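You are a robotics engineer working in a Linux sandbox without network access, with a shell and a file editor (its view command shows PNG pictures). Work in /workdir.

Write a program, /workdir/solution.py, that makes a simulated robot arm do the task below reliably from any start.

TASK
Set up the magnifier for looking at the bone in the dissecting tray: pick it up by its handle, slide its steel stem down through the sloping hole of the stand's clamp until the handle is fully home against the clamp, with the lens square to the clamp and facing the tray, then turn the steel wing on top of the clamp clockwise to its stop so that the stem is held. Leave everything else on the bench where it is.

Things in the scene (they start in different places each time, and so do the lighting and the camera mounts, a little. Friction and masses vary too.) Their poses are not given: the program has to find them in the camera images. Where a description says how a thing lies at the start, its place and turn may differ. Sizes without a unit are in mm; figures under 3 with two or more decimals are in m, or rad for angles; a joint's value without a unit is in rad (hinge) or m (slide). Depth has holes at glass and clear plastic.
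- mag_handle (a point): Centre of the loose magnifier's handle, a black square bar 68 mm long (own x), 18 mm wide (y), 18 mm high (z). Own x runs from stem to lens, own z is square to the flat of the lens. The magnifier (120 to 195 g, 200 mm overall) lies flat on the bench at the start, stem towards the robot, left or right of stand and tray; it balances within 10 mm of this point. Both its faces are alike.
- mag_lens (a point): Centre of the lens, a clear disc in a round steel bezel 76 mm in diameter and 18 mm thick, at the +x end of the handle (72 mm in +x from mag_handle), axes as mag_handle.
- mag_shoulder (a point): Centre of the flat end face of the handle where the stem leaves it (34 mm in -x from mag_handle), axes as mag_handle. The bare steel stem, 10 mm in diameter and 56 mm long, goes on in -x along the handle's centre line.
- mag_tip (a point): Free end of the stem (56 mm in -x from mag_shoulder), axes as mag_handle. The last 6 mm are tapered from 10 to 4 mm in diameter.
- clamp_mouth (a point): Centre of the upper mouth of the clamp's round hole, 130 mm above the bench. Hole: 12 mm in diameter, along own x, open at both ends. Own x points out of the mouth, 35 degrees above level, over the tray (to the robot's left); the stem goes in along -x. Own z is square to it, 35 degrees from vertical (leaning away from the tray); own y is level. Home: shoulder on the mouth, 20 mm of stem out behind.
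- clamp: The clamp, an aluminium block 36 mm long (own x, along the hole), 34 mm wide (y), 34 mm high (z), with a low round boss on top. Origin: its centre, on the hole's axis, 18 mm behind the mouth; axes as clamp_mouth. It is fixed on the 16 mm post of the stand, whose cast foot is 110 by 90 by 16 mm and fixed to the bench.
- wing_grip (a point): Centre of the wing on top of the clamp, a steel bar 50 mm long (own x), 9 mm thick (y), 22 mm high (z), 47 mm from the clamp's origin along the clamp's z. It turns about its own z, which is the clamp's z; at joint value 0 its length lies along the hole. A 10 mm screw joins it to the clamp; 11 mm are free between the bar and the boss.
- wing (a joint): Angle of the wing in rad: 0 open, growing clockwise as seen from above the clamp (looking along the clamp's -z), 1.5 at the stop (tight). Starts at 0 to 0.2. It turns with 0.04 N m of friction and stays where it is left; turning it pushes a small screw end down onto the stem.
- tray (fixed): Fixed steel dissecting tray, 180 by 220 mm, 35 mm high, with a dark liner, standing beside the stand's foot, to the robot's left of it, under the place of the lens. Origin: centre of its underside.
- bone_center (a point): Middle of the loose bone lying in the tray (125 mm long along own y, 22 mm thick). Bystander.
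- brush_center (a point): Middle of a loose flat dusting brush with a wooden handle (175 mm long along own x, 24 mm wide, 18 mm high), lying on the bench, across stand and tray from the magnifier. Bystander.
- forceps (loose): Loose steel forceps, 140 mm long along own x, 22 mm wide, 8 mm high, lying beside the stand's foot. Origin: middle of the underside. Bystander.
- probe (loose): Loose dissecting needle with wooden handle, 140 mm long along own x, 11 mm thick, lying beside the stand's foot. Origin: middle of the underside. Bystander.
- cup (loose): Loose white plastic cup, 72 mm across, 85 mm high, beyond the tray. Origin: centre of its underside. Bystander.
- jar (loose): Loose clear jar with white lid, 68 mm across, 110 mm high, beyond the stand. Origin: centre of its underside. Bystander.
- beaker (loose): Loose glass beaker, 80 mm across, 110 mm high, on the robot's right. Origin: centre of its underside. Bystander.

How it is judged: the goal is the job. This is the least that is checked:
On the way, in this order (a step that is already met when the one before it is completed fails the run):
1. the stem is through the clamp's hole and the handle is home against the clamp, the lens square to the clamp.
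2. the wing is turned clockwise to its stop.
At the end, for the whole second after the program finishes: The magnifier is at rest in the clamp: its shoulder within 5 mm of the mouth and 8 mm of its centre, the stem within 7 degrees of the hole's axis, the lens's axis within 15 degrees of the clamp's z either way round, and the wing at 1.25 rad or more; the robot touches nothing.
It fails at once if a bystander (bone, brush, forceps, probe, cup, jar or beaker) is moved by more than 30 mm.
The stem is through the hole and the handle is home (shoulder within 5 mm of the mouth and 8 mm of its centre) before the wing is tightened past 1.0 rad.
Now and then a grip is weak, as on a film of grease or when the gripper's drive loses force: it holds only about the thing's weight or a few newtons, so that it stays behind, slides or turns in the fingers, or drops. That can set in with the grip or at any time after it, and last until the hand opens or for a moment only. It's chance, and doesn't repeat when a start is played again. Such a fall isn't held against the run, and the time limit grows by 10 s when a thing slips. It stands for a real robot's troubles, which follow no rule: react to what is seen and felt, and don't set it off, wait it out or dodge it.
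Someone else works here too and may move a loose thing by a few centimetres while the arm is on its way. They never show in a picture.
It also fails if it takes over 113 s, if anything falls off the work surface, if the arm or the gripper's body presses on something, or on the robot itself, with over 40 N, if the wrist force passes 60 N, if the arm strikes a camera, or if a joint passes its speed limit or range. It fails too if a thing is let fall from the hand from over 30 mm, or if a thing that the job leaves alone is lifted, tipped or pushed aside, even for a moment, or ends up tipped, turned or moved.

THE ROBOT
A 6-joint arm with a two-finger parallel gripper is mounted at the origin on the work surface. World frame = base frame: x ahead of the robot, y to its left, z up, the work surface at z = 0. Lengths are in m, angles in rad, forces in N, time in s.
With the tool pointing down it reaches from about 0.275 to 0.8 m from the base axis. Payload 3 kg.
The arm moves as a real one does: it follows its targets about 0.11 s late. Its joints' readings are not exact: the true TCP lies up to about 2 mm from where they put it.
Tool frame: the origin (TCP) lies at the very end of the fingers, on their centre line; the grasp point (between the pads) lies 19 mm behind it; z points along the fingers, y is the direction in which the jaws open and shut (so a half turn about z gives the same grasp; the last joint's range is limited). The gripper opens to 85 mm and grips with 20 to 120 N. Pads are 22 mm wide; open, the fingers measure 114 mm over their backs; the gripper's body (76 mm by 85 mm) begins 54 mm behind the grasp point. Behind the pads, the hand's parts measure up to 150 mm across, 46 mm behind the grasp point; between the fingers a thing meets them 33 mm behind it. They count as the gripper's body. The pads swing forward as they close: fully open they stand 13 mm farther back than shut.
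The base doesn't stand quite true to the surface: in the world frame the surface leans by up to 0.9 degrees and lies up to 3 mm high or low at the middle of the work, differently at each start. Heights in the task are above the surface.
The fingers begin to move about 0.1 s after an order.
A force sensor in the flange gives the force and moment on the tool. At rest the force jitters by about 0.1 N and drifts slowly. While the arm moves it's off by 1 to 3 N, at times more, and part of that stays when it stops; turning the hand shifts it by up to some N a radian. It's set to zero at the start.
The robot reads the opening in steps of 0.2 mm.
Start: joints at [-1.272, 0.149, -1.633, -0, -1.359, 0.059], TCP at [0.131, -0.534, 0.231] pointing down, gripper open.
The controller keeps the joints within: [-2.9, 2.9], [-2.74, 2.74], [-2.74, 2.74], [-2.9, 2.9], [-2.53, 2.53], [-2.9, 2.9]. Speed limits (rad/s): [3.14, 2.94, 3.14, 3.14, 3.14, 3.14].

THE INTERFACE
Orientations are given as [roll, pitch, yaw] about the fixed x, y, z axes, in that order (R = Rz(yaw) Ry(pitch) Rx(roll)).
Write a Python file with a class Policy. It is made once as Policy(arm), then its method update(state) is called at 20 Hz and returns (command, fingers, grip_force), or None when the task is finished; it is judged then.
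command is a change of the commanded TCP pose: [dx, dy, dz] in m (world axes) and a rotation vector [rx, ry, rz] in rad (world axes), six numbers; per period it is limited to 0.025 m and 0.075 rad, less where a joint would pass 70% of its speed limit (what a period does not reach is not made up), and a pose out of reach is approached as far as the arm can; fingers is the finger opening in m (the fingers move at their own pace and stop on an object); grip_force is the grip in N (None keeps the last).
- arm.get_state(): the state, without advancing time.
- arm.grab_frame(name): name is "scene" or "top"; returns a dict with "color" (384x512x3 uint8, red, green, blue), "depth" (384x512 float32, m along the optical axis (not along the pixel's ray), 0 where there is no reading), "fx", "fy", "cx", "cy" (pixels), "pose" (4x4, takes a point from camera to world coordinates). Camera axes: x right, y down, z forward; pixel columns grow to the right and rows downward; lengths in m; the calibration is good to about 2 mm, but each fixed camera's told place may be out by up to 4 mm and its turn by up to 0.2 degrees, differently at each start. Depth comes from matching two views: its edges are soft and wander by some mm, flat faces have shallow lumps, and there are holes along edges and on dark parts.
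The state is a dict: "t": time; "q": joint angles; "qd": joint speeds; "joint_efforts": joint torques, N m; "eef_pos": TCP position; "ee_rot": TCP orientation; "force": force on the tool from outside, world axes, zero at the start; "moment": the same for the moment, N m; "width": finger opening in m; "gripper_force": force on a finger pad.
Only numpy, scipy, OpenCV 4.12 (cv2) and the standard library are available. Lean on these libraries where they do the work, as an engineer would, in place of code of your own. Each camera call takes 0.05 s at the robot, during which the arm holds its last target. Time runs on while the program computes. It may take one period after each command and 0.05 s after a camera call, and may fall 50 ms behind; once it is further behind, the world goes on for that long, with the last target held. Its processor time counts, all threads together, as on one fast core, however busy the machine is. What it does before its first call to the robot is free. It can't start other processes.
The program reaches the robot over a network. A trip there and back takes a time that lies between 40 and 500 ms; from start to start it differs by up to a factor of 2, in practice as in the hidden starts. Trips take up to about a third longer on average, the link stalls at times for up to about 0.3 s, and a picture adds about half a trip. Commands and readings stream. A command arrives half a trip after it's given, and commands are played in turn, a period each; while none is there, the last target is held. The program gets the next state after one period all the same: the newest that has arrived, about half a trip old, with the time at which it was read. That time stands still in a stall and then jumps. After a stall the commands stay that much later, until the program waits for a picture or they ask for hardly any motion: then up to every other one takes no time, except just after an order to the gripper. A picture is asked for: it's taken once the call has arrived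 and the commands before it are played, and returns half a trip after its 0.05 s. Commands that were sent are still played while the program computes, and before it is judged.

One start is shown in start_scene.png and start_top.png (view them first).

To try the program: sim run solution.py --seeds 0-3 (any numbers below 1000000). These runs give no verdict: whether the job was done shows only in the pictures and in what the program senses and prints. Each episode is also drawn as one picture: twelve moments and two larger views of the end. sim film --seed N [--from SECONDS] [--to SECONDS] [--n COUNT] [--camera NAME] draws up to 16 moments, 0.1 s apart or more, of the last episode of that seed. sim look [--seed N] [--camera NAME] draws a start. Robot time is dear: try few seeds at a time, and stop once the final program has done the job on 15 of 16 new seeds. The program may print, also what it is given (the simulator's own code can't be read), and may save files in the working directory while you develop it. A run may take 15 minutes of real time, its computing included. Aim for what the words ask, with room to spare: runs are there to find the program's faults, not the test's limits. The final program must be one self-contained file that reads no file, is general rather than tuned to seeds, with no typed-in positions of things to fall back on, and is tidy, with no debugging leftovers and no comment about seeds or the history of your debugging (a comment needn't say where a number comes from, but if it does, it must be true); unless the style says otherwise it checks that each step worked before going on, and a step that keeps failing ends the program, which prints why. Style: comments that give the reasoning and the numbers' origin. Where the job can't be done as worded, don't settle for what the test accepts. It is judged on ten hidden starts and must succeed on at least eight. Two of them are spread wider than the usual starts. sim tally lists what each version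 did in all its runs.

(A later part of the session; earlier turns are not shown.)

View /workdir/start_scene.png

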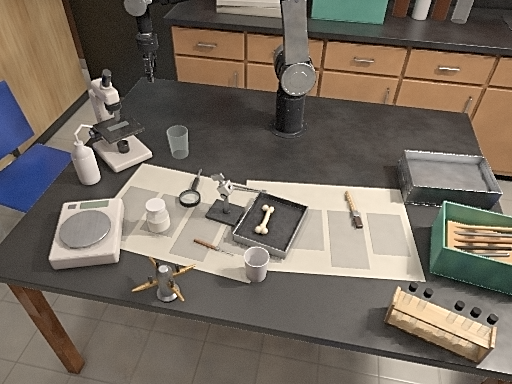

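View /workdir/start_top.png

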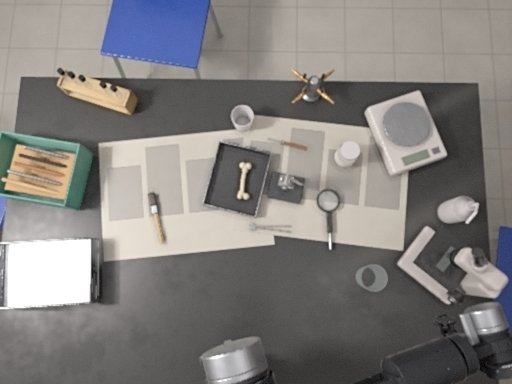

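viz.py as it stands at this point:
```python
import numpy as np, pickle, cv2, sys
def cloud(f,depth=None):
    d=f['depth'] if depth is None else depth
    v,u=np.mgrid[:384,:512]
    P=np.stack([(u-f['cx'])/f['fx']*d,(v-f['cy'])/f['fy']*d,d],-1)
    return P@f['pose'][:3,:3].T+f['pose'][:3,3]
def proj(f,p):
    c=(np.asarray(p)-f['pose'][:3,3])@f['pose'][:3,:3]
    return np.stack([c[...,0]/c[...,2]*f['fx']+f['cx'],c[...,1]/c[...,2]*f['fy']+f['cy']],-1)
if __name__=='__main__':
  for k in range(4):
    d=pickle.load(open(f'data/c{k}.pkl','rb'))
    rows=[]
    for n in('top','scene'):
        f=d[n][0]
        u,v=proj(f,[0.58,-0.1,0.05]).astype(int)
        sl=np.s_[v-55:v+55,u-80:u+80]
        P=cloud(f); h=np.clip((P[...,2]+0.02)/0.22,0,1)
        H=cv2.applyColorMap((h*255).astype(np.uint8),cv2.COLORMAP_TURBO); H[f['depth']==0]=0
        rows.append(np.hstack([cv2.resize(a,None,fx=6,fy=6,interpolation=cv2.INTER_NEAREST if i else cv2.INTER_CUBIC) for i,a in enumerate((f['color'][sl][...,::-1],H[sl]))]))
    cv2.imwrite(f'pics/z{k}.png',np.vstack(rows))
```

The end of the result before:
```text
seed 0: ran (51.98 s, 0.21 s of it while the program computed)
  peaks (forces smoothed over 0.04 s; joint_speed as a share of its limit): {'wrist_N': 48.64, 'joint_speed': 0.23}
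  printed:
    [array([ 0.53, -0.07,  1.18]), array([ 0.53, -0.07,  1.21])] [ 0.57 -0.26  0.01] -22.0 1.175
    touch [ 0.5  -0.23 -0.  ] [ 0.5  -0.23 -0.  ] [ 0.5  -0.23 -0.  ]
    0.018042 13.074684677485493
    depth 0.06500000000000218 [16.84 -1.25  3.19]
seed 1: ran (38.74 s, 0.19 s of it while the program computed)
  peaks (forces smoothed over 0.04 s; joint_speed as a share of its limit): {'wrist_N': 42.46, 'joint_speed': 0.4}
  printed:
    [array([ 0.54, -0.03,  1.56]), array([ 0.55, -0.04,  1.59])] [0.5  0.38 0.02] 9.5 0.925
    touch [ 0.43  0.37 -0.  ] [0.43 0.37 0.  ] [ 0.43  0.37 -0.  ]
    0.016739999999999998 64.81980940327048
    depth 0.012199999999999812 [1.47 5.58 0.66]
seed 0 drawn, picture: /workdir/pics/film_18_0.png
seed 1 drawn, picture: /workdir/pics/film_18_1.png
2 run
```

View /workdir/pics/film_18_0.png

```bash
cd /workdir; cat > l1.py <<'E'
from viz import *
import glob
from scipy.spatial.transform import Rotation as Rot
np.set_printoptions(precision=2,suppress=True,linewidth=200)
for j,fn in enumerate(sorted(glob.glob('logs/e*.pkl'))):
    log,fr,info=pickle.load(open(fn,'rb')); print(fn)
    last=None
    for i,(ph,st,p,q) in enumerate(log):
        if ph!=last or i%(10 if ph not in('touch','close','back') else 4)==0:
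            print(ph,i,'%.2f'%st['t'],p*1e3,(st['eef_pos']-p)*1e3,'F',st['force'] if ph not in('app','ins') else st['force']@info['Rc'],'M',st['moment'],'w %.1f %.1f'%(st['width']*1e3,st['gripper_force']))
        last=ph
    print(log[-1][1]['q'])
    rows=[]
    for n in('top','scene'):
      r=[];r2=[]
      for key in('hover','grip','lift','pre','end'):
        f=fr[key][n];st=fr[key]['st'];c=st['eef_pos']+Rot.from_euler('xyz',st['ee_rot']).apply([.02,0,0])
        u,v=proj(f,c).astype(int);sl=np.s_[v-48:v+48,u-48:u+48]
        P=cloud(f); h=np.clip((P[...,2]+0.02)/0.4,0,1)
        H=cv2.applyColorMap((h*255).astype(np.uint8),cv2.COLORMAP_TURBO); H[f['depth']==0]=255
        r.append(cv2.resize(f['color'][sl][...,::-1],None,fx=4,fy=4,interpolation=cv2.INTER_CUBIC));r2.append(cv2.resize(H[sl],None,fx=4,fy=4,interpolation=0))
      rows+=[np.hstack(r),np.hstack(r2)]
    cv2.imwrite(f'pics/e{j}.png',np.vstack(rows))
E
python3 l1.py > o.txt; head -175 o.txt
```

View /workdir/pics/e0.png

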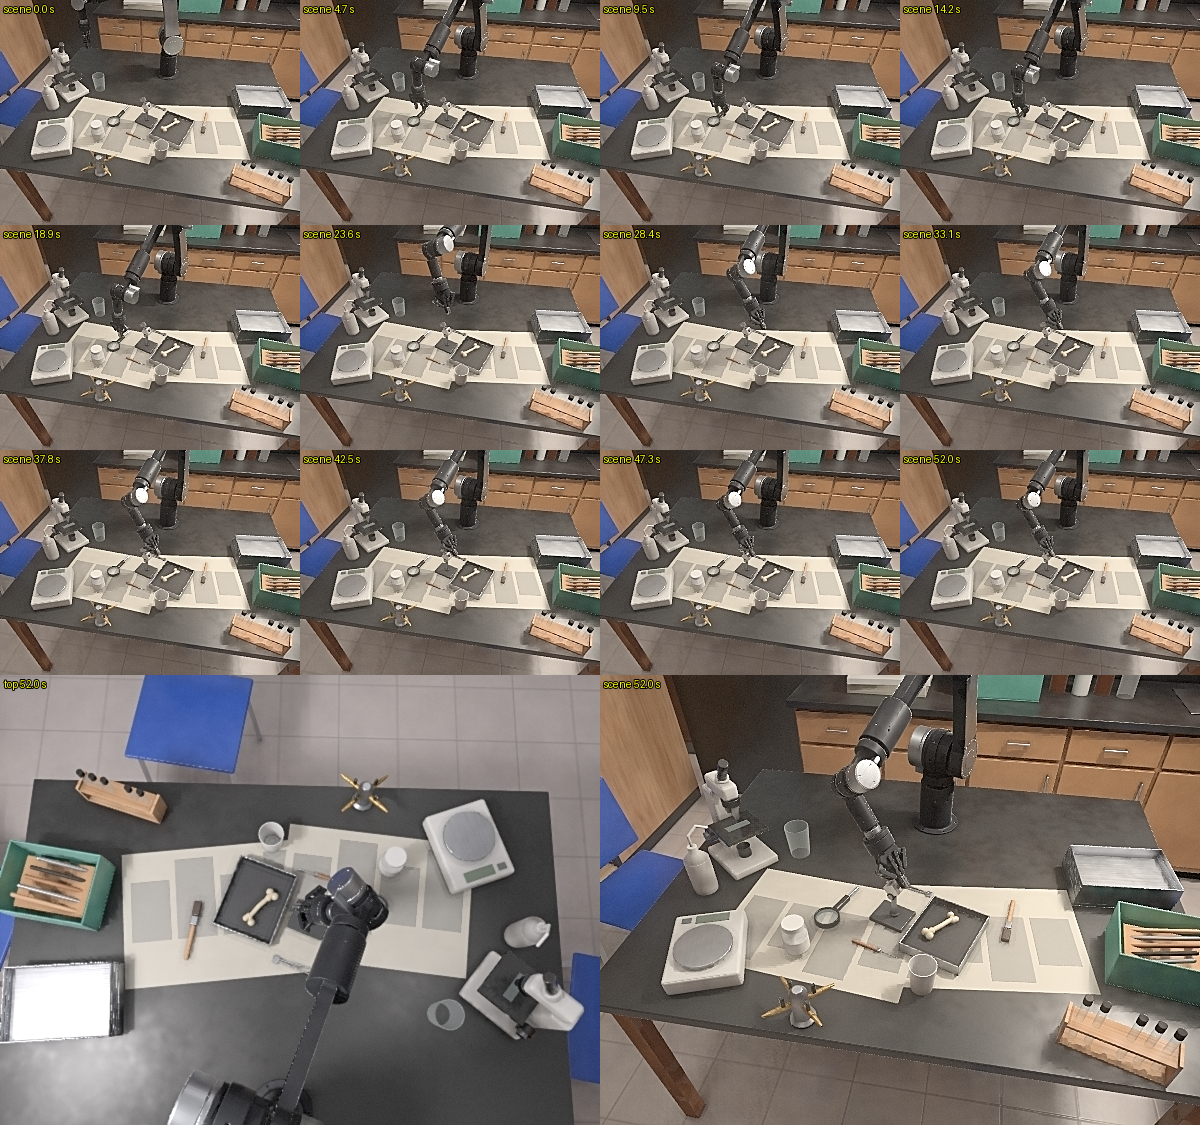

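```text
logs/e288433.pkl
 0 0.00 [ 130.6  -534.02  230.75] [0. 0. 0.] F [0. 0. 0.] M [-0. -0.  0.] w 85.4 0.0
go 1 1.23 [ 130.6  -534.02  230.75] [-0.  0. -0.] F [ 0.16 -0.16  0.24] M [ 0. -0.  0.] w 85.4 0.0
go 10 1.68 [ 156.86 -489.13  239.39] [-26.27 -44.88  -8.64] F [-0.02  0.01  0.05] M [ 0.01 -0.01  0.  ] w 79.8 0.0
go 20 2.17 [ 231.89 -362.3   263.63] [ -68.77 -117.98  -20.6 ] F [-1.37 -0.11 -0.56] M [-0.01  0.03  0.01] w 45.0 0.0
go 30 2.67 [ 340.47 -293.95  262.85] [-100.36  -61.48    4.96] F [-0.52  0.98 -0.41] M [0.05 0.04 0.  ] w 45.0 0.0
go 40 3.17 [ 460.53 -246.11  253.15] [-113.7   -43.7    11.99] F [-3.33  0.   -0.43] M [0.01 0.1  0.01] w 45.0 0.0
go 50 3.67 [ 503.01 -229.3   152.82] [-37.29 -14.44 102.29] F [-5.15 -0.49  0.13] M [-0.02  0.15  0.04] w 45.0 0.0
go 60 4.17 [ 502.99 -229.46   35.52] [  1.08  -2.69 112.53] F [-4.86 -1.95 -0.  ] M [-0.04  0.18  0.02] w 45.0 0.0
go 70 4.67 [ 502.99 -229.46   33.05] [ 1.14 -1.89  6.9 ] F [-5.08 -0.75 -0.79] M [-0.01  0.17  0.04] w 45.0 0.0
go 80 5.17 [ 502.99 -229.46   33.05] [ 0.26 -0.29  1.02] F [-5.66 -1.86  0.17] M [-0.06  0.19  0.03] w 45.0 0.0
down 81 6.37 [ 502.99 -229.46   33.05] [0.21 0.1  0.55] F [-5.22 -1.71  0.03] M [-0.06  0.18  0.03] w 45.0 0.0
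down 90 6.82 [ 502.99 -229.42   27.78] [0.2  0.05 5.82] F [-5.02 -1.52 -0.13] M [-0.05  0.17  0.03] w 45.0 0.0
down 100 7.32 [ 503.01 -229.29   12.8 ] [-0.04 -0.01 13.81] F [-4.66 -1.75 -0.24] M [-0.06  0.16  0.03] w 45.0 0.0
down 110 7.82 [ 503.02 -229.24    6.05] [ 0.09 -0.17  5.83] F [-4.56 -1.24 -0.03] M [-0.06  0.17  0.03] w 45.0 0.0
down 120 8.32 [ 503.02 -229.24    6.05] [0.18 0.15 0.5 ] F [-4.83 -0.9   0.41] M [-0.04  0.17  0.04] w 45.0 0.0
down 130 8.82 [ 503.02 -229.24    6.05] [0.19 0.14 0.5 ] F [-5.17 -1.07  0.16] M [-0.04  0.18  0.03] w 45.0 0.0
touch 131 8.87 [ 503.02 -229.24    5.9 ] [0.19 0.14 0.65] F [-4.97 -1.15  0.31] M [-0.03  0.17  0.02] w 45.0 0.0
touch 132 8.92 [ 503.02 -229.24    5.75] [0.19 0.14 0.8 ] F [-5.03 -1.25  0.36] M [-0.05  0.17  0.03] w 45.0 0.0
touch 136 9.12 [ 503.02 -229.23    5.15] [0.19 0.14 1.4 ] F [-4.94 -1.35  0.21] M [-0.05  0.17  0.03] w 45.0 0.0
touch 140 9.32 [ 503.02 -229.23    4.55] [0.19 0.13 2.  ] F [-4.95 -1.25  0.26] M [-0.04  0.17  0.03] w 45.0 0.0
touch 144 9.52 [ 503.02 -229.22    3.95] [ 0.58 -0.03  2.23] F [-4.77 -1.66 -0.21] M [-0.06  0.16  0.03] w 45.0 0.0
touch 148 9.72 [ 503.02 -229.22    3.35] [0.32 0.07 1.82] F [-5.27 -2.02 -0.03] M [-0.07  0.17  0.04] w 45.0 0.0
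touch 152 9.92 [ 503.02 -229.21    2.75] [0.43 0.01 2.  ] F [-4.87 -2.    0.83] M [-0.07  0.15  0.02] w 45.0 0.0
touch 156 10.12 [ 503.02 -229.21    2.15] [-0.22  0.26  1.57] F [-4.8  -1.36  0.21] M [-0.06  0.17  0.04] w 45.0 0.0
touch 160 10.32 [ 503.03 -229.2     1.55] [-0.14  0.22  1.64] F [-4.9  -1.81  0.17] M [-0.05  0.17  0.03] w 45.0 0.0
touch 164 10.52 [ 503.03 -229.2     0.95] [-0.07  0.19  1.7 ] F [-4.95 -0.9  -0.03] M [-0.04  0.17  0.04] w 45.0 0.0
touch 168 10.72 [ 503.03 -229.19    0.35] [-0.06 -0.06  1.78] F [-4.87 -1.31  1.04] M [-0.04  0.17  0.03] w 45.0 0.0
touch 172 10.92 [ 503.03 -229.19   -0.25] [-0.03 -0.26  1.86] F [-4.94 -0.84  0.49] M [-0.02  0.17  0.02] w 45.0 0.0
touch 176 11.12 [ 503.03 -229.18   -0.85] [ 0.04 -0.3   1.91] F [-5.45 -1.29 -0.26] M [-0.04  0.19  0.04] w 45.0 0.0
touch 180 11.32 [ 503.03 -229.18   -1.45] [ 0.11 -0.33  1.95] F [-5.72 -1.44 -0.65] M [-0.05  0.19  0.03] w 45.0 0.0
touch 184 11.52 [ 503.03 -229.17   -2.05] [ 0.18 -0.37  2.  ] F [-5.46 -1.07 -0.49] M [-0.05  0.2   0.04] w 45.0 0.0
touch 188 11.72 [ 503.03 -229.17   -2.65] [ 0.24 -0.4   2.05] F [-5.08 -1.01 -0.29] M [-0.04  0.17  0.04] w 45.0 0.0
touch 192 11.92 [ 503.03 -229.16   -3.25] [ 0.31 -0.43  2.1 ] F [-4.27 -1.09 -0.31] M [-0.03  0.16  0.02] w 45.0 0.0
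touch 196 12.12 [ 503.03 -229.16   -3.7 ] [ 0.34 -0.44  2.3 ] F [-4.83 -0.46  6.43] M [0.28 0.2  0.05] w 45.0 3.5
touch 200 12.32 [ 503.03 -229.16   -3.7 ] [ 0.36 -0.44  2.23] F [-7.68  1.16 15.07] M [0.71 0.63 0.07] w 45.0 7.9
touch 204 12.52 [ 503.03 -229.16   -3.7 ] [ 0.36 -0.45  2.19] F [-8.02  1.57 20.96] M [0.83 0.69 0.06] w 45.0 10.9
touch 208 12.72 [ 503.03 -229.16   -3.7 ] [ 0.36 -0.45  2.19] F [-8.26  1.81 20.99] M [0.83 0.7  0.06] w 45.0 10.9
touch 212 12.92 [ 503.03 -229.16   -3.7 ] [ 0.35 -0.45  2.19] F [-8.27  1.58 21.16] M [0.85 0.71 0.06] w 45.0 10.9
back 216 13.12 [ 503.03 -229.16   -3.7 ] [ 0.35 -0.45  2.19] F [-8.04  1.57 21.21] M [0.84 0.7  0.06] w 45.0 10.9
back 220 13.32 [ 503.05 -229.19   -3.32] [ 0.34 -0.42  1.82] F [-7.95  1.39 21.24] M [0.84 0.7  0.06] w 45.0 10.9
back 224 13.52 [ 503.21 -229.41   -0.08] [ 0.18 -0.19 -1.43] F [-8.14  1.76 21.48] M [0.84 0.7  0.06] w 45.0 10.9
back 228 13.72 [ 503.35 -229.62    2.84] [ 0.04  0.02 -4.35] F [-8.34  1.61 21.26] M [0.83 0.71 0.05] w 45.0 10.9
back 232 13.92 [ 503.36 -229.64    3.11] [ 0.02  0.03 -4.62] F [-8.4   1.68 21.23] M [0.83 0.71 0.06] w 45.0 10.9
close 233 13.97 [ 503.36 -229.64    3.11] [ 0.02  0.03 -4.62] F [-8.34  1.51 21.31] M [0.84 0.71 0.06] w 45.0 10.9
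close 236 14.12 [ 503.36 -229.64    3.11] [-0.01  0.05 -4.6 ] F [-3.93 -0.35 18.35] M [ 0.49 -0.09  0.05] w 45.0 9.3
close 240 14.32 [ 503.36 -229.64    3.11] [-0.03  0.06 -4.59] F [-1.73 -1.08 16.69] M [ 0.28 -0.57  0.03] w 45.0 8.4
close 244 14.52 [ 503.36 -229.64    3.11] [ 0.27  0.09 -2.54] F [ 2.79 26.06 44.48] M [ 6.23 -1.48  0.14] w 24.6 21.4
close 248 14.72 [ 503.36 -229.64    3.11] [ 0.3  -0.26 -2.08] F [-7.03 -3.95 38.02] M [-0.36  0.54  0.07] w 16.7 67.4
close 252 14.92 [ 503.36 -229.64    3.11] [ 0.23 -0.17 -2.22] F [-3.88 -2.68 23.86] M [-0.12  0.    0.02] w 18.0 13.9
close 256 15.12 [ 503.36 -229.64    3.11] [ 0.23 -0.17 -2.22] F [-4.29 -2.38 23.77] M [-0.08  0.06  0.02] w 18.0 13.1
close 260 15.32 [ 503.36 -229.64    3.11] [ 0.22 -0.17 -2.22] F [-4.19 -2.46 24.03] M [-0.09  0.05  0.01] w 18.0 13.1
close 264 15.52 [ 503.36 -229.64    3.11] [ 0.22 -0.17 -2.22] F [-4.53 -2.61 23.95] M [-0.09  0.06  0.02] w 18.0 13.1
close 268 15.72 [ 503.36 -229.64    3.11] [ 0.22 -0.17 -2.22] F [-4.21 -2.3  23.87] M [-0.08  0.05  0.03] w 18.0 13.1
close 272 15.92 [ 503.36 -229.64    3.11] [ 0.22 -0.16 -2.22] F [-4.45 -2.47 23.9 ] M [-0.09  0.06  0.02] w 18.0 13.1
lift 273 17.11 [ 503.36 -229.64    3.11] [ 0.23 -0.17 -2.22] F [-4.4  -2.19 24.06] M [-0.08  0.06  0.03] w 18.0 13.1
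lift 280 17.46 [ 503.36 -229.68    8.37] [ 0.23 -0.12 -7.48] F [-4.39 -2.18 23.88] M [-0.1   0.05  0.02] w 18.0 13.1
lift 290 17.96 [ 503.33 -229.85   28.  ] [ -2.59   1.22 -23.21] F [-5.03 -1.37 -0.24] M [-0.11  0.17  0.02] w 18.0 1.1
lift 300 18.46 [ 503.33 -229.85   28.11] [-0.11  0.32  0.03] F [-4.96 -1.77 -0.17] M [-0.07  0.16  0.02] w 0.0 0.0
carry 310 20.11 [ 503.33 -229.85   28.11] [-0.17 -0.66  0.46] F [-4.22 -1.41 -0.55] M [-0.04  0.16  0.02] w 0.0 0.0
carry 320 20.61 [ 503.33 -229.85   73.11] [ -0.16  -0.67 -44.5 ] F [-4.51 -1.19 -0.91] M [-0.05  0.17  0.03] w 0.0 0.0
carry 330 21.11 [ 503.33 -229.85  173.11] [  0.18  -0.62 -89.29] F [-4.41 -1.   -0.15] M [-0.04  0.2   0.03] w 0.0 0.0
carry 340 21.61 [ 506.72 -216.37  248.86] [ -3.16 -13.88 -64.64] F [-5.4  -0.82 -1.02] M [-0.06  0.2   0.04] w 0.0 0.0
carry 350 22.11 [ 520.53 -161.42  250.  ] [-12.88 -54.67   5.29] F [-5.36 -2.35 -0.14] M [-0.09  0.23  0.03] w 0.0 0.0
carry 360 22.61 [ 534.5  -105.84  250.  ] [-12.75 -55.09   6.27] F [-7.36 -3.44 -0.4 ] M [-0.21  0.32  0.06] w 0.0 0.0
carry 370 23.11 [548.47 -50.26 250.  ] [-12.25 -55.06   6.49] F [-7.24 -4.55 -1.46] M [-0.33  0.37  0.08] w 0.0 0.0
carry 380 23.61 [562.44   5.32 250.  ] [-11.36 -55.28  11.12] F [-6.56 -6.4  -2.48] M [-0.46  0.38  0.11] w 0.0 0.0
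carry 390 24.11 [569.99  35.33 206.31] [ -6.04 -29.76  50.86] F [-5.52 -6.41 -2.15] M [-0.55  0.32  0.12] w 0.0 0.0
carry 400 24.61 [569.99  35.33 187.68] [ 1.05 -2.38 17.66] F [-3.92 -7.26 -3.17] M [-0.65  0.27  0.12] w 0.0 0.0
carry 410 25.11 [569.99  35.33 187.68] [ 0.26 -0.25  1.18] F [-4.66 -7.57 -3.34] M [-0.63  0.27  0.12] w 0.0 0.0
app 419 27.93 [569.99  35.33 187.68] [-0.02 -0.19  0.14] F [-8.55  1.82  3.6 ] M [-0.61  0.26  0.12] w 0.0 0.0
app 420 27.98 [569.99  35.33 187.68] [-0.01 -0.19  0.14] F [-8.53  2.09  3.25] M [-0.61  0.27  0.12] w 0.0 0.0
app 430 28.48 [568.34  31.17 184.49] [1.63 3.98 3.33] F [-8.56  1.75  3.77] M [-0.61  0.27  0.13] w 0.0 0.0
app 440 28.98 [566.41  26.25 180.73] [1.4  7.24 3.57] F [-8.16  1.53  2.53] M [-0.62  0.25  0.11] w 0.0 0.0
app 450 29.48 [566.4   26.24 180.72] [ 0.26 -0.47  0.48] F [-8.61  1.34  2.24] M [-0.62  0.26  0.11] w 0.0 0.0
app 460 29.98 [566.4   26.24 180.72] [ 0.42 -0.13  0.67] F [-8.31  2.02  2.37] M [-0.62  0.26  0.12] w 0.0 0.0
ins 463 30.12 [566.34  26.09 180.6 ] [0.48 0.02 0.79] F [-8.37  1.97  2.29] M [-0.62  0.26  0.12] w 0.0 0.0
ins 470 30.48 [565.92  25.03 179.79] [0.9  1.08 1.6 ] F [-8.71  1.91  2.32] M [-0.63  0.26  0.12] w 0.0 0.0
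ins 480 30.98 [565.32  23.51 178.63] [0.89 1.37 2.06] F [-8.87  1.99  3.09] M [-0.62  0.28  0.12] w 0.0 0.0
ins 490 31.48 [564.73  22.   177.47] [0.94 1.38 1.82] F [-8.42  1.19  2.5 ] M [-0.62  0.25  0.11] w 0.0 0.0
ins 500 31.98 [564.13  20.48 176.31] [0.83 1.33 1.48] F [-8.43  1.23  2.69] M [-0.62  0.25  0.11] w 0.0 0.0
ins 510 32.48 [563.53  18.97 175.15] [0.52 1.43 2.  ] F [-8.28  1.7   2.57] M [-0.63  0.26  0.12] w 0.0 0.0
ins 520 32.98 [562.93  17.45 173.99] [0.4  1.39 1.62] F [-8.1   2.39  3.61] M [-0.6   0.28  0.15] w 0.0 0.0
ins 530 33.48 [562.33  15.94 172.83] [0.38 1.32 1.69] F [-8.06  1.79  2.46] M [-0.6   0.26  0.12] w 0.0 0.0
ins 540 33.98 [561.74  14.42 171.67] [0.37 1.3  1.84] F [-9.08  1.59  2.86] M [-0.62  0.27  0.12] w 0.0 0.0
ins 550 34.48 [561.14  12.91 170.51] [0.42 1.59 1.66] F [-8.47  1.18  2.89] M [-0.64  0.26  0.11] w 0.0 0.0
ins 560 34.98 [560.54  11.39 169.35] [0.86 1.3  1.93] F [-8.35  1.27  2.46] M [-0.61  0.24  0.11] w 0.0 0.0
ins 570 35.48 [559.94   9.88 168.19] [0.78 1.25 1.86] F [-9.11  1.89  2.34] M [-0.63  0.26  0.11] w 0.0 0.0
ins 580 35.98 [559.34   8.36 167.03] [0.67 1.21 1.51] F [-8.7   1.84  3.61] M [-0.59  0.27  0.13] w 0.0 0.0
ins 590 36.48 [558.75   6.85 165.87] [0.85 1.5  1.87] F [-8.14  1.51  2.45] M [-0.61  0.25  0.11] w 0.0 0.0
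ins 600 36.98 [558.15   5.33 164.71] [0.81 1.45 1.84] F [-7.9   1.68  2.78] M [-0.6   0.25  0.12] w 0.0 0.0
ins 610 37.48 [557.55   3.82 163.55] [0.76 1.4  1.81] F [-8.51  0.65  3.16] M [-0.62  0.25  0.11] w 0.0 0.0
ins 620 37.98 [556.95   2.3  162.38] [0.72 1.36 1.79] F [-8.66  1.37  2.8 ] M [-0.64  0.25  0.11] w 0.0 0.0
ins 630 38.48 [556.35   0.79 161.22] [0.67 1.31 1.76] F [-8.44  0.63  2.75] M [-0.63  0.24  0.09] w 0.0 0.0
ins 640 38.98 [555.76  -0.73 160.06] [0.63 1.27 1.73] F [-8.12  1.27  1.99] M [-0.61  0.24  0.09] w 0.0 0.0
ins 650 39.48 [555.16  -2.24 158.9 ] [0.59 1.24 1.71] F [-7.9   1.9   2.45] M [-0.61  0.25  0.12] w 0.0 0.0
ins 660 39.98 [554.56  -3.76 157.74] [0.75 1.55 1.89] F [-7.99  1.67  2.34] M [-0.6   0.25  0.1 ] w 0.0 0.0
ins 670 40.48 [553.96  -5.27 156.58] [0.71 1.52 1.86] F [-7.96  1.96  2.54] M [-0.59  0.26  0.11] w 0.0 0.0
ins 680 40.98 [553.36  -6.79 155.42] [0.67 1.49 1.84] F [-7.85  2.32  2.71] M [-0.58  0.26  0.13] w 0.0 0.0
ins 690 41.48 [552.77  -8.3  154.26] [0.63 1.45 1.82] F [-7.87  1.46  2.11] M [-0.6   0.24  0.1 ] w 0.0 0.0
ins 700 41.98 [552.17  -9.82 153.1 ] [0.59 1.42 1.8 ] F [-8.39  1.26  2.27] M [-0.62  0.25  0.11] w 0.0 0.0
ins 710 42.48 [551.57 -11.33 151.94] [0.55 1.4  1.78] F [-8.66  0.96  2.8 ] M [-0.63  0.24  0.11] w 0.0 0.0
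ins 720 42.98 [550.97 -12.85 150.78] [0.52 1.37 1.76] F [-8.29  1.47  2.64] M [-0.61  0.26  0.1 ] w 0.0 0.0
ins 730 43.48 [550.37 -14.36 149.62] [0.83 1.14 1.7 ] F [-8.08  1.89  2.49] M [-0.61  0.27  0.12] w 0.0 0.0
ins 740 43.98 [549.78 -15.88 148.46] [0.79 1.12 1.68] F [-8.64  1.55  2.91] M [-0.62  0.25  0.12] w 0.0 0.0
ins 750 44.48 [549.18 -17.39 147.3 ] [0.97 1.43 1.86] F [-8.69  1.91  2.11] M [-0.63  0.27  0.13] w 0.0 0.0
ins 760 44.98 [548.58 -18.91 146.14] [0.93 1.41 1.84] F [-8.76  1.06  2.26] M [-0.64  0.26  0.1 ] w 0.0 0.0
ins 770 45.48 [547.98 -20.43 144.98] [0.9  1.4  1.83] F [-9.36  1.92  2.57] M [-0.64  0.26  0.13] w 0.0 0.0
ins 780 45.98 [547.38 -21.94 143.82] [0.87 1.38 1.82] F [-8.42  1.7   2.09] M [-0.61  0.27  0.12] w 0.0 0.0
ins 790 46.48 [546.79 -23.46 142.66] [0.85 1.37 1.81] F [-9.22  1.95  2.47] M [-0.63  0.27  0.13] w 0.0 0.0
ins 800 46.98 [546.19 -24.97 141.5 ] [0.82 1.36 1.8 ] F [-8.17  1.56  2.23] M [-0.62  0.25  0.11] w 0.0 0.0
ins 810 47.48 [545.59 -26.49 140.34] [0.47 1.57 1.85] F [-8.58  1.78  2.96] M [-0.62  0.26  0.12] w 0.0 0.0
ins 820 47.98 [544.99 -28.   139.18] [0.45 1.56 1.84] F [-8.18  1.25  2.3 ] M [-0.61  0.25  0.1 ] w 0.0 0.0
ins 830 48.48 [544.57 -29.06 138.36] [0.44 1.44 1.8 ] F [-2.23  1.55  4.12] M [ 0.12 -0.03  0.14] w -0.0 0.0
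ins 840 48.98 [544.57 -29.06 138.36] [0.43 1.12 1.62] F [8.26 0.42 5.65] M [ 1.22 -0.64  0.09] w 0.0 0.0
[-0.36  0.21 -1.82  0.68 -1.19 -1.84]
logs/e308160.pkl
 0 0.00 [ 130.59 -534.02  230.75] [0. 0. 0.] F [0. 0. 0.] M [0.01 0.01 0.  ] w 85.4 0.0
go 1 0.97 [ 130.59 -534.02  230.75] [ 0.  0. -0.] F [-0.07 -0.09 -0.23] M [ 0.  0. -0.] w 85.4 0.0
go 10 1.43 [ 156.86 -489.14  239.38] [-26.27 -44.88  -8.64] F [-0.04  0.01  0.21] M [-0. -0. -0.] w 67.5 0.0
go 20 1.93 [ 231.18 -361.46  263.67] [-54.23 -95.62 -16.55] F [0.97 0.74 0.48] M [ 0.  0. -0.] w 45.0 0.0
go 30 2.42 [ 278.24 -220.77  266.89] [ -29.42 -106.84    2.41] F [ 0.25 -0.35  0.21] M [-0.01 -0.02 -0.01] w 45.0 0.0
go 40 2.92 [315.77 -75.6  262.75] [ -25.8  -107.91    5.  ] F [0.41 0.95 0.23] M [0.01 0.   0.01] w 45.0 0.0
go 50 3.42 [353.31  69.57 258.61] [ -28.5  -107.86    5.56] F [2.25 2.84 0.32] M [ 0.02 -0.02  0.04] w 45.0 0.0
go 60 3.92 [390.84 214.74 254.48] [ -29.52 -109.74    4.78] F [ 1.34  3.04 -0.54] M [ 0.01 -0.03  0.07] w 45.0 0.0
go 70 4.42 [426.62 353.09 243.48] [ -26.82 -103.48   12.94] F [1.33 2.54 0.92] M [ 0.01 -0.01  0.06] w 45.0 0.0
go 80 4.92 [431.71 371.91 112.4 ] [ -0.15  -6.55 110.48] F [0.99 5.69 0.41] M [ 0.09 -0.01  0.09] w 45.0 0.0
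go 90 5.42 [431.84 371.9   36.37] [ 2.88 -0.03 45.42] F [ 0.63  4.87 -1.18] M [ 0.02 -0.    0.1 ] w 45.0 0.0
go 100 5.92 [431.84 371.9   36.37] [ 1.19 -0.21  2.5 ] F [0.54 5.48 0.19] M [ 0.02 -0.    0.1 ] w 45.0 0.0
down 108 7.19 [431.84 371.9   36.37] [-0.13 -0.03  0.55] F [0.21 5.5  0.28] M [ 0.03 -0.01  0.1 ] w 45.0 0.0
down 110 7.29 [431.84 371.9   36.35] [-0.13 -0.03  0.57] F [0.63 5.38 0.24] M [ 0.03 -0.02  0.1 ] w 45.0 0.0
down 120 7.79 [431.73 371.9   26.62] [0.22 0.21 9.83] F [0.85 5.15 0.68] M [ 0.03 -0.02  0.1 ] w 45.0 0.0
down 130 8.29 [431.58 371.91  12.  ] [ 0.02 -0.18 10.82] F [0.49 4.76 1.15] M [ 0.03 -0.02  0.07] w 45.0 0.0
down 140 8.79 [431.56 371.91   9.37] [-0.03 -0.31  0.97] F [1.11 5.92 0.21] M [ 0.04 -0.02  0.1 ] w 45.0 0.0
down 150 9.29 [431.56 371.91   9.37] [-0.23  0.02  0.5 ] F [0.85 5.62 0.92] M [ 0.03 -0.02  0.09] w 45.0 0.0
touch 158 9.69 [431.56 371.91   9.22] [-0.22  0.02  0.65] F [1.23 5.39 0.89] M [ 0.02 -0.03  0.09] w 45.0 0.0
touch 160 9.79 [431.55 371.91   8.92] [-0.22  0.02  0.95] F [1.18 5.25 0.97] M [ 0.02 -0.03  0.09] w 45.0 0.0
touch 164 9.99 [431.55 371.91   8.32] [-0.22  0.02  1.55] F [0.78 5.19 0.88] M [ 0.03 -0.02  0.09] w 45.0 0.0
touch 168 10.19 [431.54 371.91   7.72] [0.05 0.26 2.15] F [1.76 5.58 0.82] M [ 0.02 -0.03  0.09] w 45.0 0.0
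touch 172 10.39 [431.53 371.91   7.12] [-0.12  0.1   1.54] F [1.25 4.95 0.32] M [ 0.03 -0.02  0.09] w 45.0 0.0
touch 176 10.59 [431.53 371.91   6.52] [-0.01  0.19  1.7 ] F [1.44 5.34 0.46] M [ 0.02 -0.02  0.09] w 45.0 0.0
touch 180 10.79 [431.52 371.91   5.92] [-0.51 -0.3   1.29] F [1.66 4.83 0.66] M [ 0.02 -0.02  0.08] w 45.0 0.0
touch 184 10.99 [431.52 371.91   5.32] [-0.43 -0.23  1.37] F [2.08 5.14 0.14] M [ 0.03 -0.02  0.09] w 45.0 0.0
touch 188 11.19 [431.51 371.91   4.72] [-0.36 -0.17  1.43] F [1.69 5.3  0.26] M [ 0.02 -0.02  0.09] w 45.0 0.0
touch 192 11.39 [431.5  371.91   4.12] [-0.29 -0.11  1.49] F [2.05 4.93 0.08] M [ 0.02 -0.02  0.09] w 45.0 0.0
touch 196 11.59 [431.5  371.91   3.52] [-0.22 -0.06  1.55] F [1.67 4.63 0.25] M [ 0.03 -0.02  0.09] w 45.0 0.0
touch 200 11.79 [431.49 371.91   2.92] [-0.15 -0.    1.61] F [ 1.41  4.62 -0.29] M [ 0.02 -0.    0.08] w 45.0 0.0
touch 204 11.99 [431.48 371.91   2.32] [-0.08  0.05  1.67] F [1.73 4.07 0.1 ] M [0.03 0.   0.07] w 45.0 0.0
touch 208 12.19 [431.48 371.91   1.72] [-0.02  0.11  1.73] F [1.44 4.57 0.16] M [ 0.03 -0.01  0.07] w 45.0 0.0
touch 212 12.39 [431.47 371.91   1.12] [ 0.36 -0.09  1.84] F [1.38 4.34 0.28] M [ 0.01 -0.02  0.08] w 45.0 0.0
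touch 216 12.59 [431.47 371.91   0.52] [ 0.42 -0.04  1.89] F [1.06 5.5  1.18] M [ 0.01 -0.02  0.09] w 45.0 0.0
touch 220 12.79 [431.46 371.91  -0.08] [-0.12 -0.57  1.41] F [0.29 5.27 0.63] M [ 0.02 -0.02  0.08] w 45.0 0.0
touch 224 12.99 [431.45 371.92  -0.68] [-0.05 -0.52  1.46] F [1.21 4.98 0.54] M [ 0.03 -0.01  0.07] w 45.0 0.0
touch 228 13.19 [431.45 371.92  -1.28] [ 0.01 -0.46  1.51] F [0.62 4.86 0.37] M [ 0.03 -0.01  0.09] w 45.0 0.0
touch 232 13.39 [431.44 371.92  -1.88] [ 0.07 -0.41  1.56] F [1.14 5.2  0.77] M [ 0.02 -0.03  0.09] w 45.0 0.0
touch 236 13.59 [431.44 371.92  -2.48] [ 0.13 -0.36  1.61] F [1.54 4.94 0.88] M [ 0.03 -0.02  0.08] w 45.0 0.0
touch 240 13.79 [431.43 371.92  -3.08] [ 0.17 -0.33  1.85] F [0.64 5.33 5.78] M [0.05 0.19 0.09] w 45.0 2.8
touch 244 13.99 [431.43 371.92  -3.08] [ 0.17 -0.33  1.81] F [ 0.13  5.03 12.84] M [0.05 0.34 0.12] w 45.0 6.3
touch 248 14.19 [431.43 371.92  -3.08] [ 0.18 -0.31  1.78] F [-2.59  3.49 18.36] M [-0.26  0.79  0.1 ] w 45.0 8.9
touch 252 14.39 [431.43 371.92  -3.08] [ 0.18 -0.31  1.78] F [-2.35  3.5  18.03] M [-0.27  0.77  0.1 ] w 45.0 8.9
touch 256 14.59 [431.43 371.92  -3.08] [ 0.18 -0.31  1.78] F [-2.41  3.54 18.13] M [-0.26  0.78  0.11] w 45.0 8.9
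touch 260 14.79 [431.43 371.92  -3.08] [ 0.19 -0.31  1.78] F [-2.44  3.37 18.17] M [-0.27  0.79  0.11] w 45.0 8.9
back 261 14.84 [431.43 371.92  -3.08] [ 0.18 -0.31  1.78] F [-2.48  3.45 18.32] M [-0.25  0.79  0.1 ] w 45.0 8.9
back 264 14.99 [431.43 371.91  -2.95] [ 0.18 -0.3   1.66] F [-2.47  3.75 18.09] M [-0.27  0.78  0.11] w 45.0 8.9
back 268 15.19 [431.52 371.78  -0.55] [ 0.1  -0.18 -0.75] F [-2.62  3.39 18.06] M [-0.26  0.79  0.09] w 45.0 8.9
back 272 15.39 [431.63 371.61   2.78] [-0.02 -0.01 -4.07] F [-2.66  3.41 18.1 ] M [-0.26  0.79  0.09] w 45.0 8.9
back 276 15.59 [431.65 371.58   3.27] [-0.04  0.02 -4.57] F [-2.48  3.41 18.09] M [-0.26  0.78  0.1 ] w 45.0 8.9
close 278 15.69 [431.65 371.58   3.27] [-0.05  0.   -4.56] F [-0.57  4.87 16.39] M [0.03 0.44 0.1 ] w 45.0 8.1
close 280 15.79 [431.65 371.58   3.27] [-0.06 -0.01 -4.56] F [ 0.64  5.89 15.4 ] M [0.25 0.19 0.1 ] w 45.0 7.5
close 284 15.99 [431.65 371.58   3.27] [-0.06 -0.01 -4.56] F [ 0.57  5.8  15.29] M [0.24 0.19 0.1 ] w 45.0 7.5
close 288 16.19 [431.65 371.58   3.27] [ 0.52  0.46 -2.28] F [ 1.02  4.46 46.68] M [ 0.1  -0.03  0.04] w 18.2 26.2
close 292 16.39 [431.65 371.58   3.27] [ 0.55  0.45 -2.05] F [ 3.49  4.59 34.17] M [-0.08 -0.44  0.04] w 16.7 64.8
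close 296 16.59 [431.65 371.58   3.27] [ 0.55  0.46 -2.05] F [ 3.65  4.44 34.17] M [-0.09 -0.44  0.05] w 16.7 64.8
close 300 16.79 [431.65 371.58   3.27] [ 0.55  0.46 -2.06] F [ 3.45  4.61 34.33] M [-0.08 -0.44  0.05] w 16.7 64.8
close 304 16.99 [431.65 371.58   3.27] [ 0.55  0.46 -2.05] F [ 3.64  4.45 34.1 ] M [-0.09 -0.45  0.04] w 16.7 64.8
```

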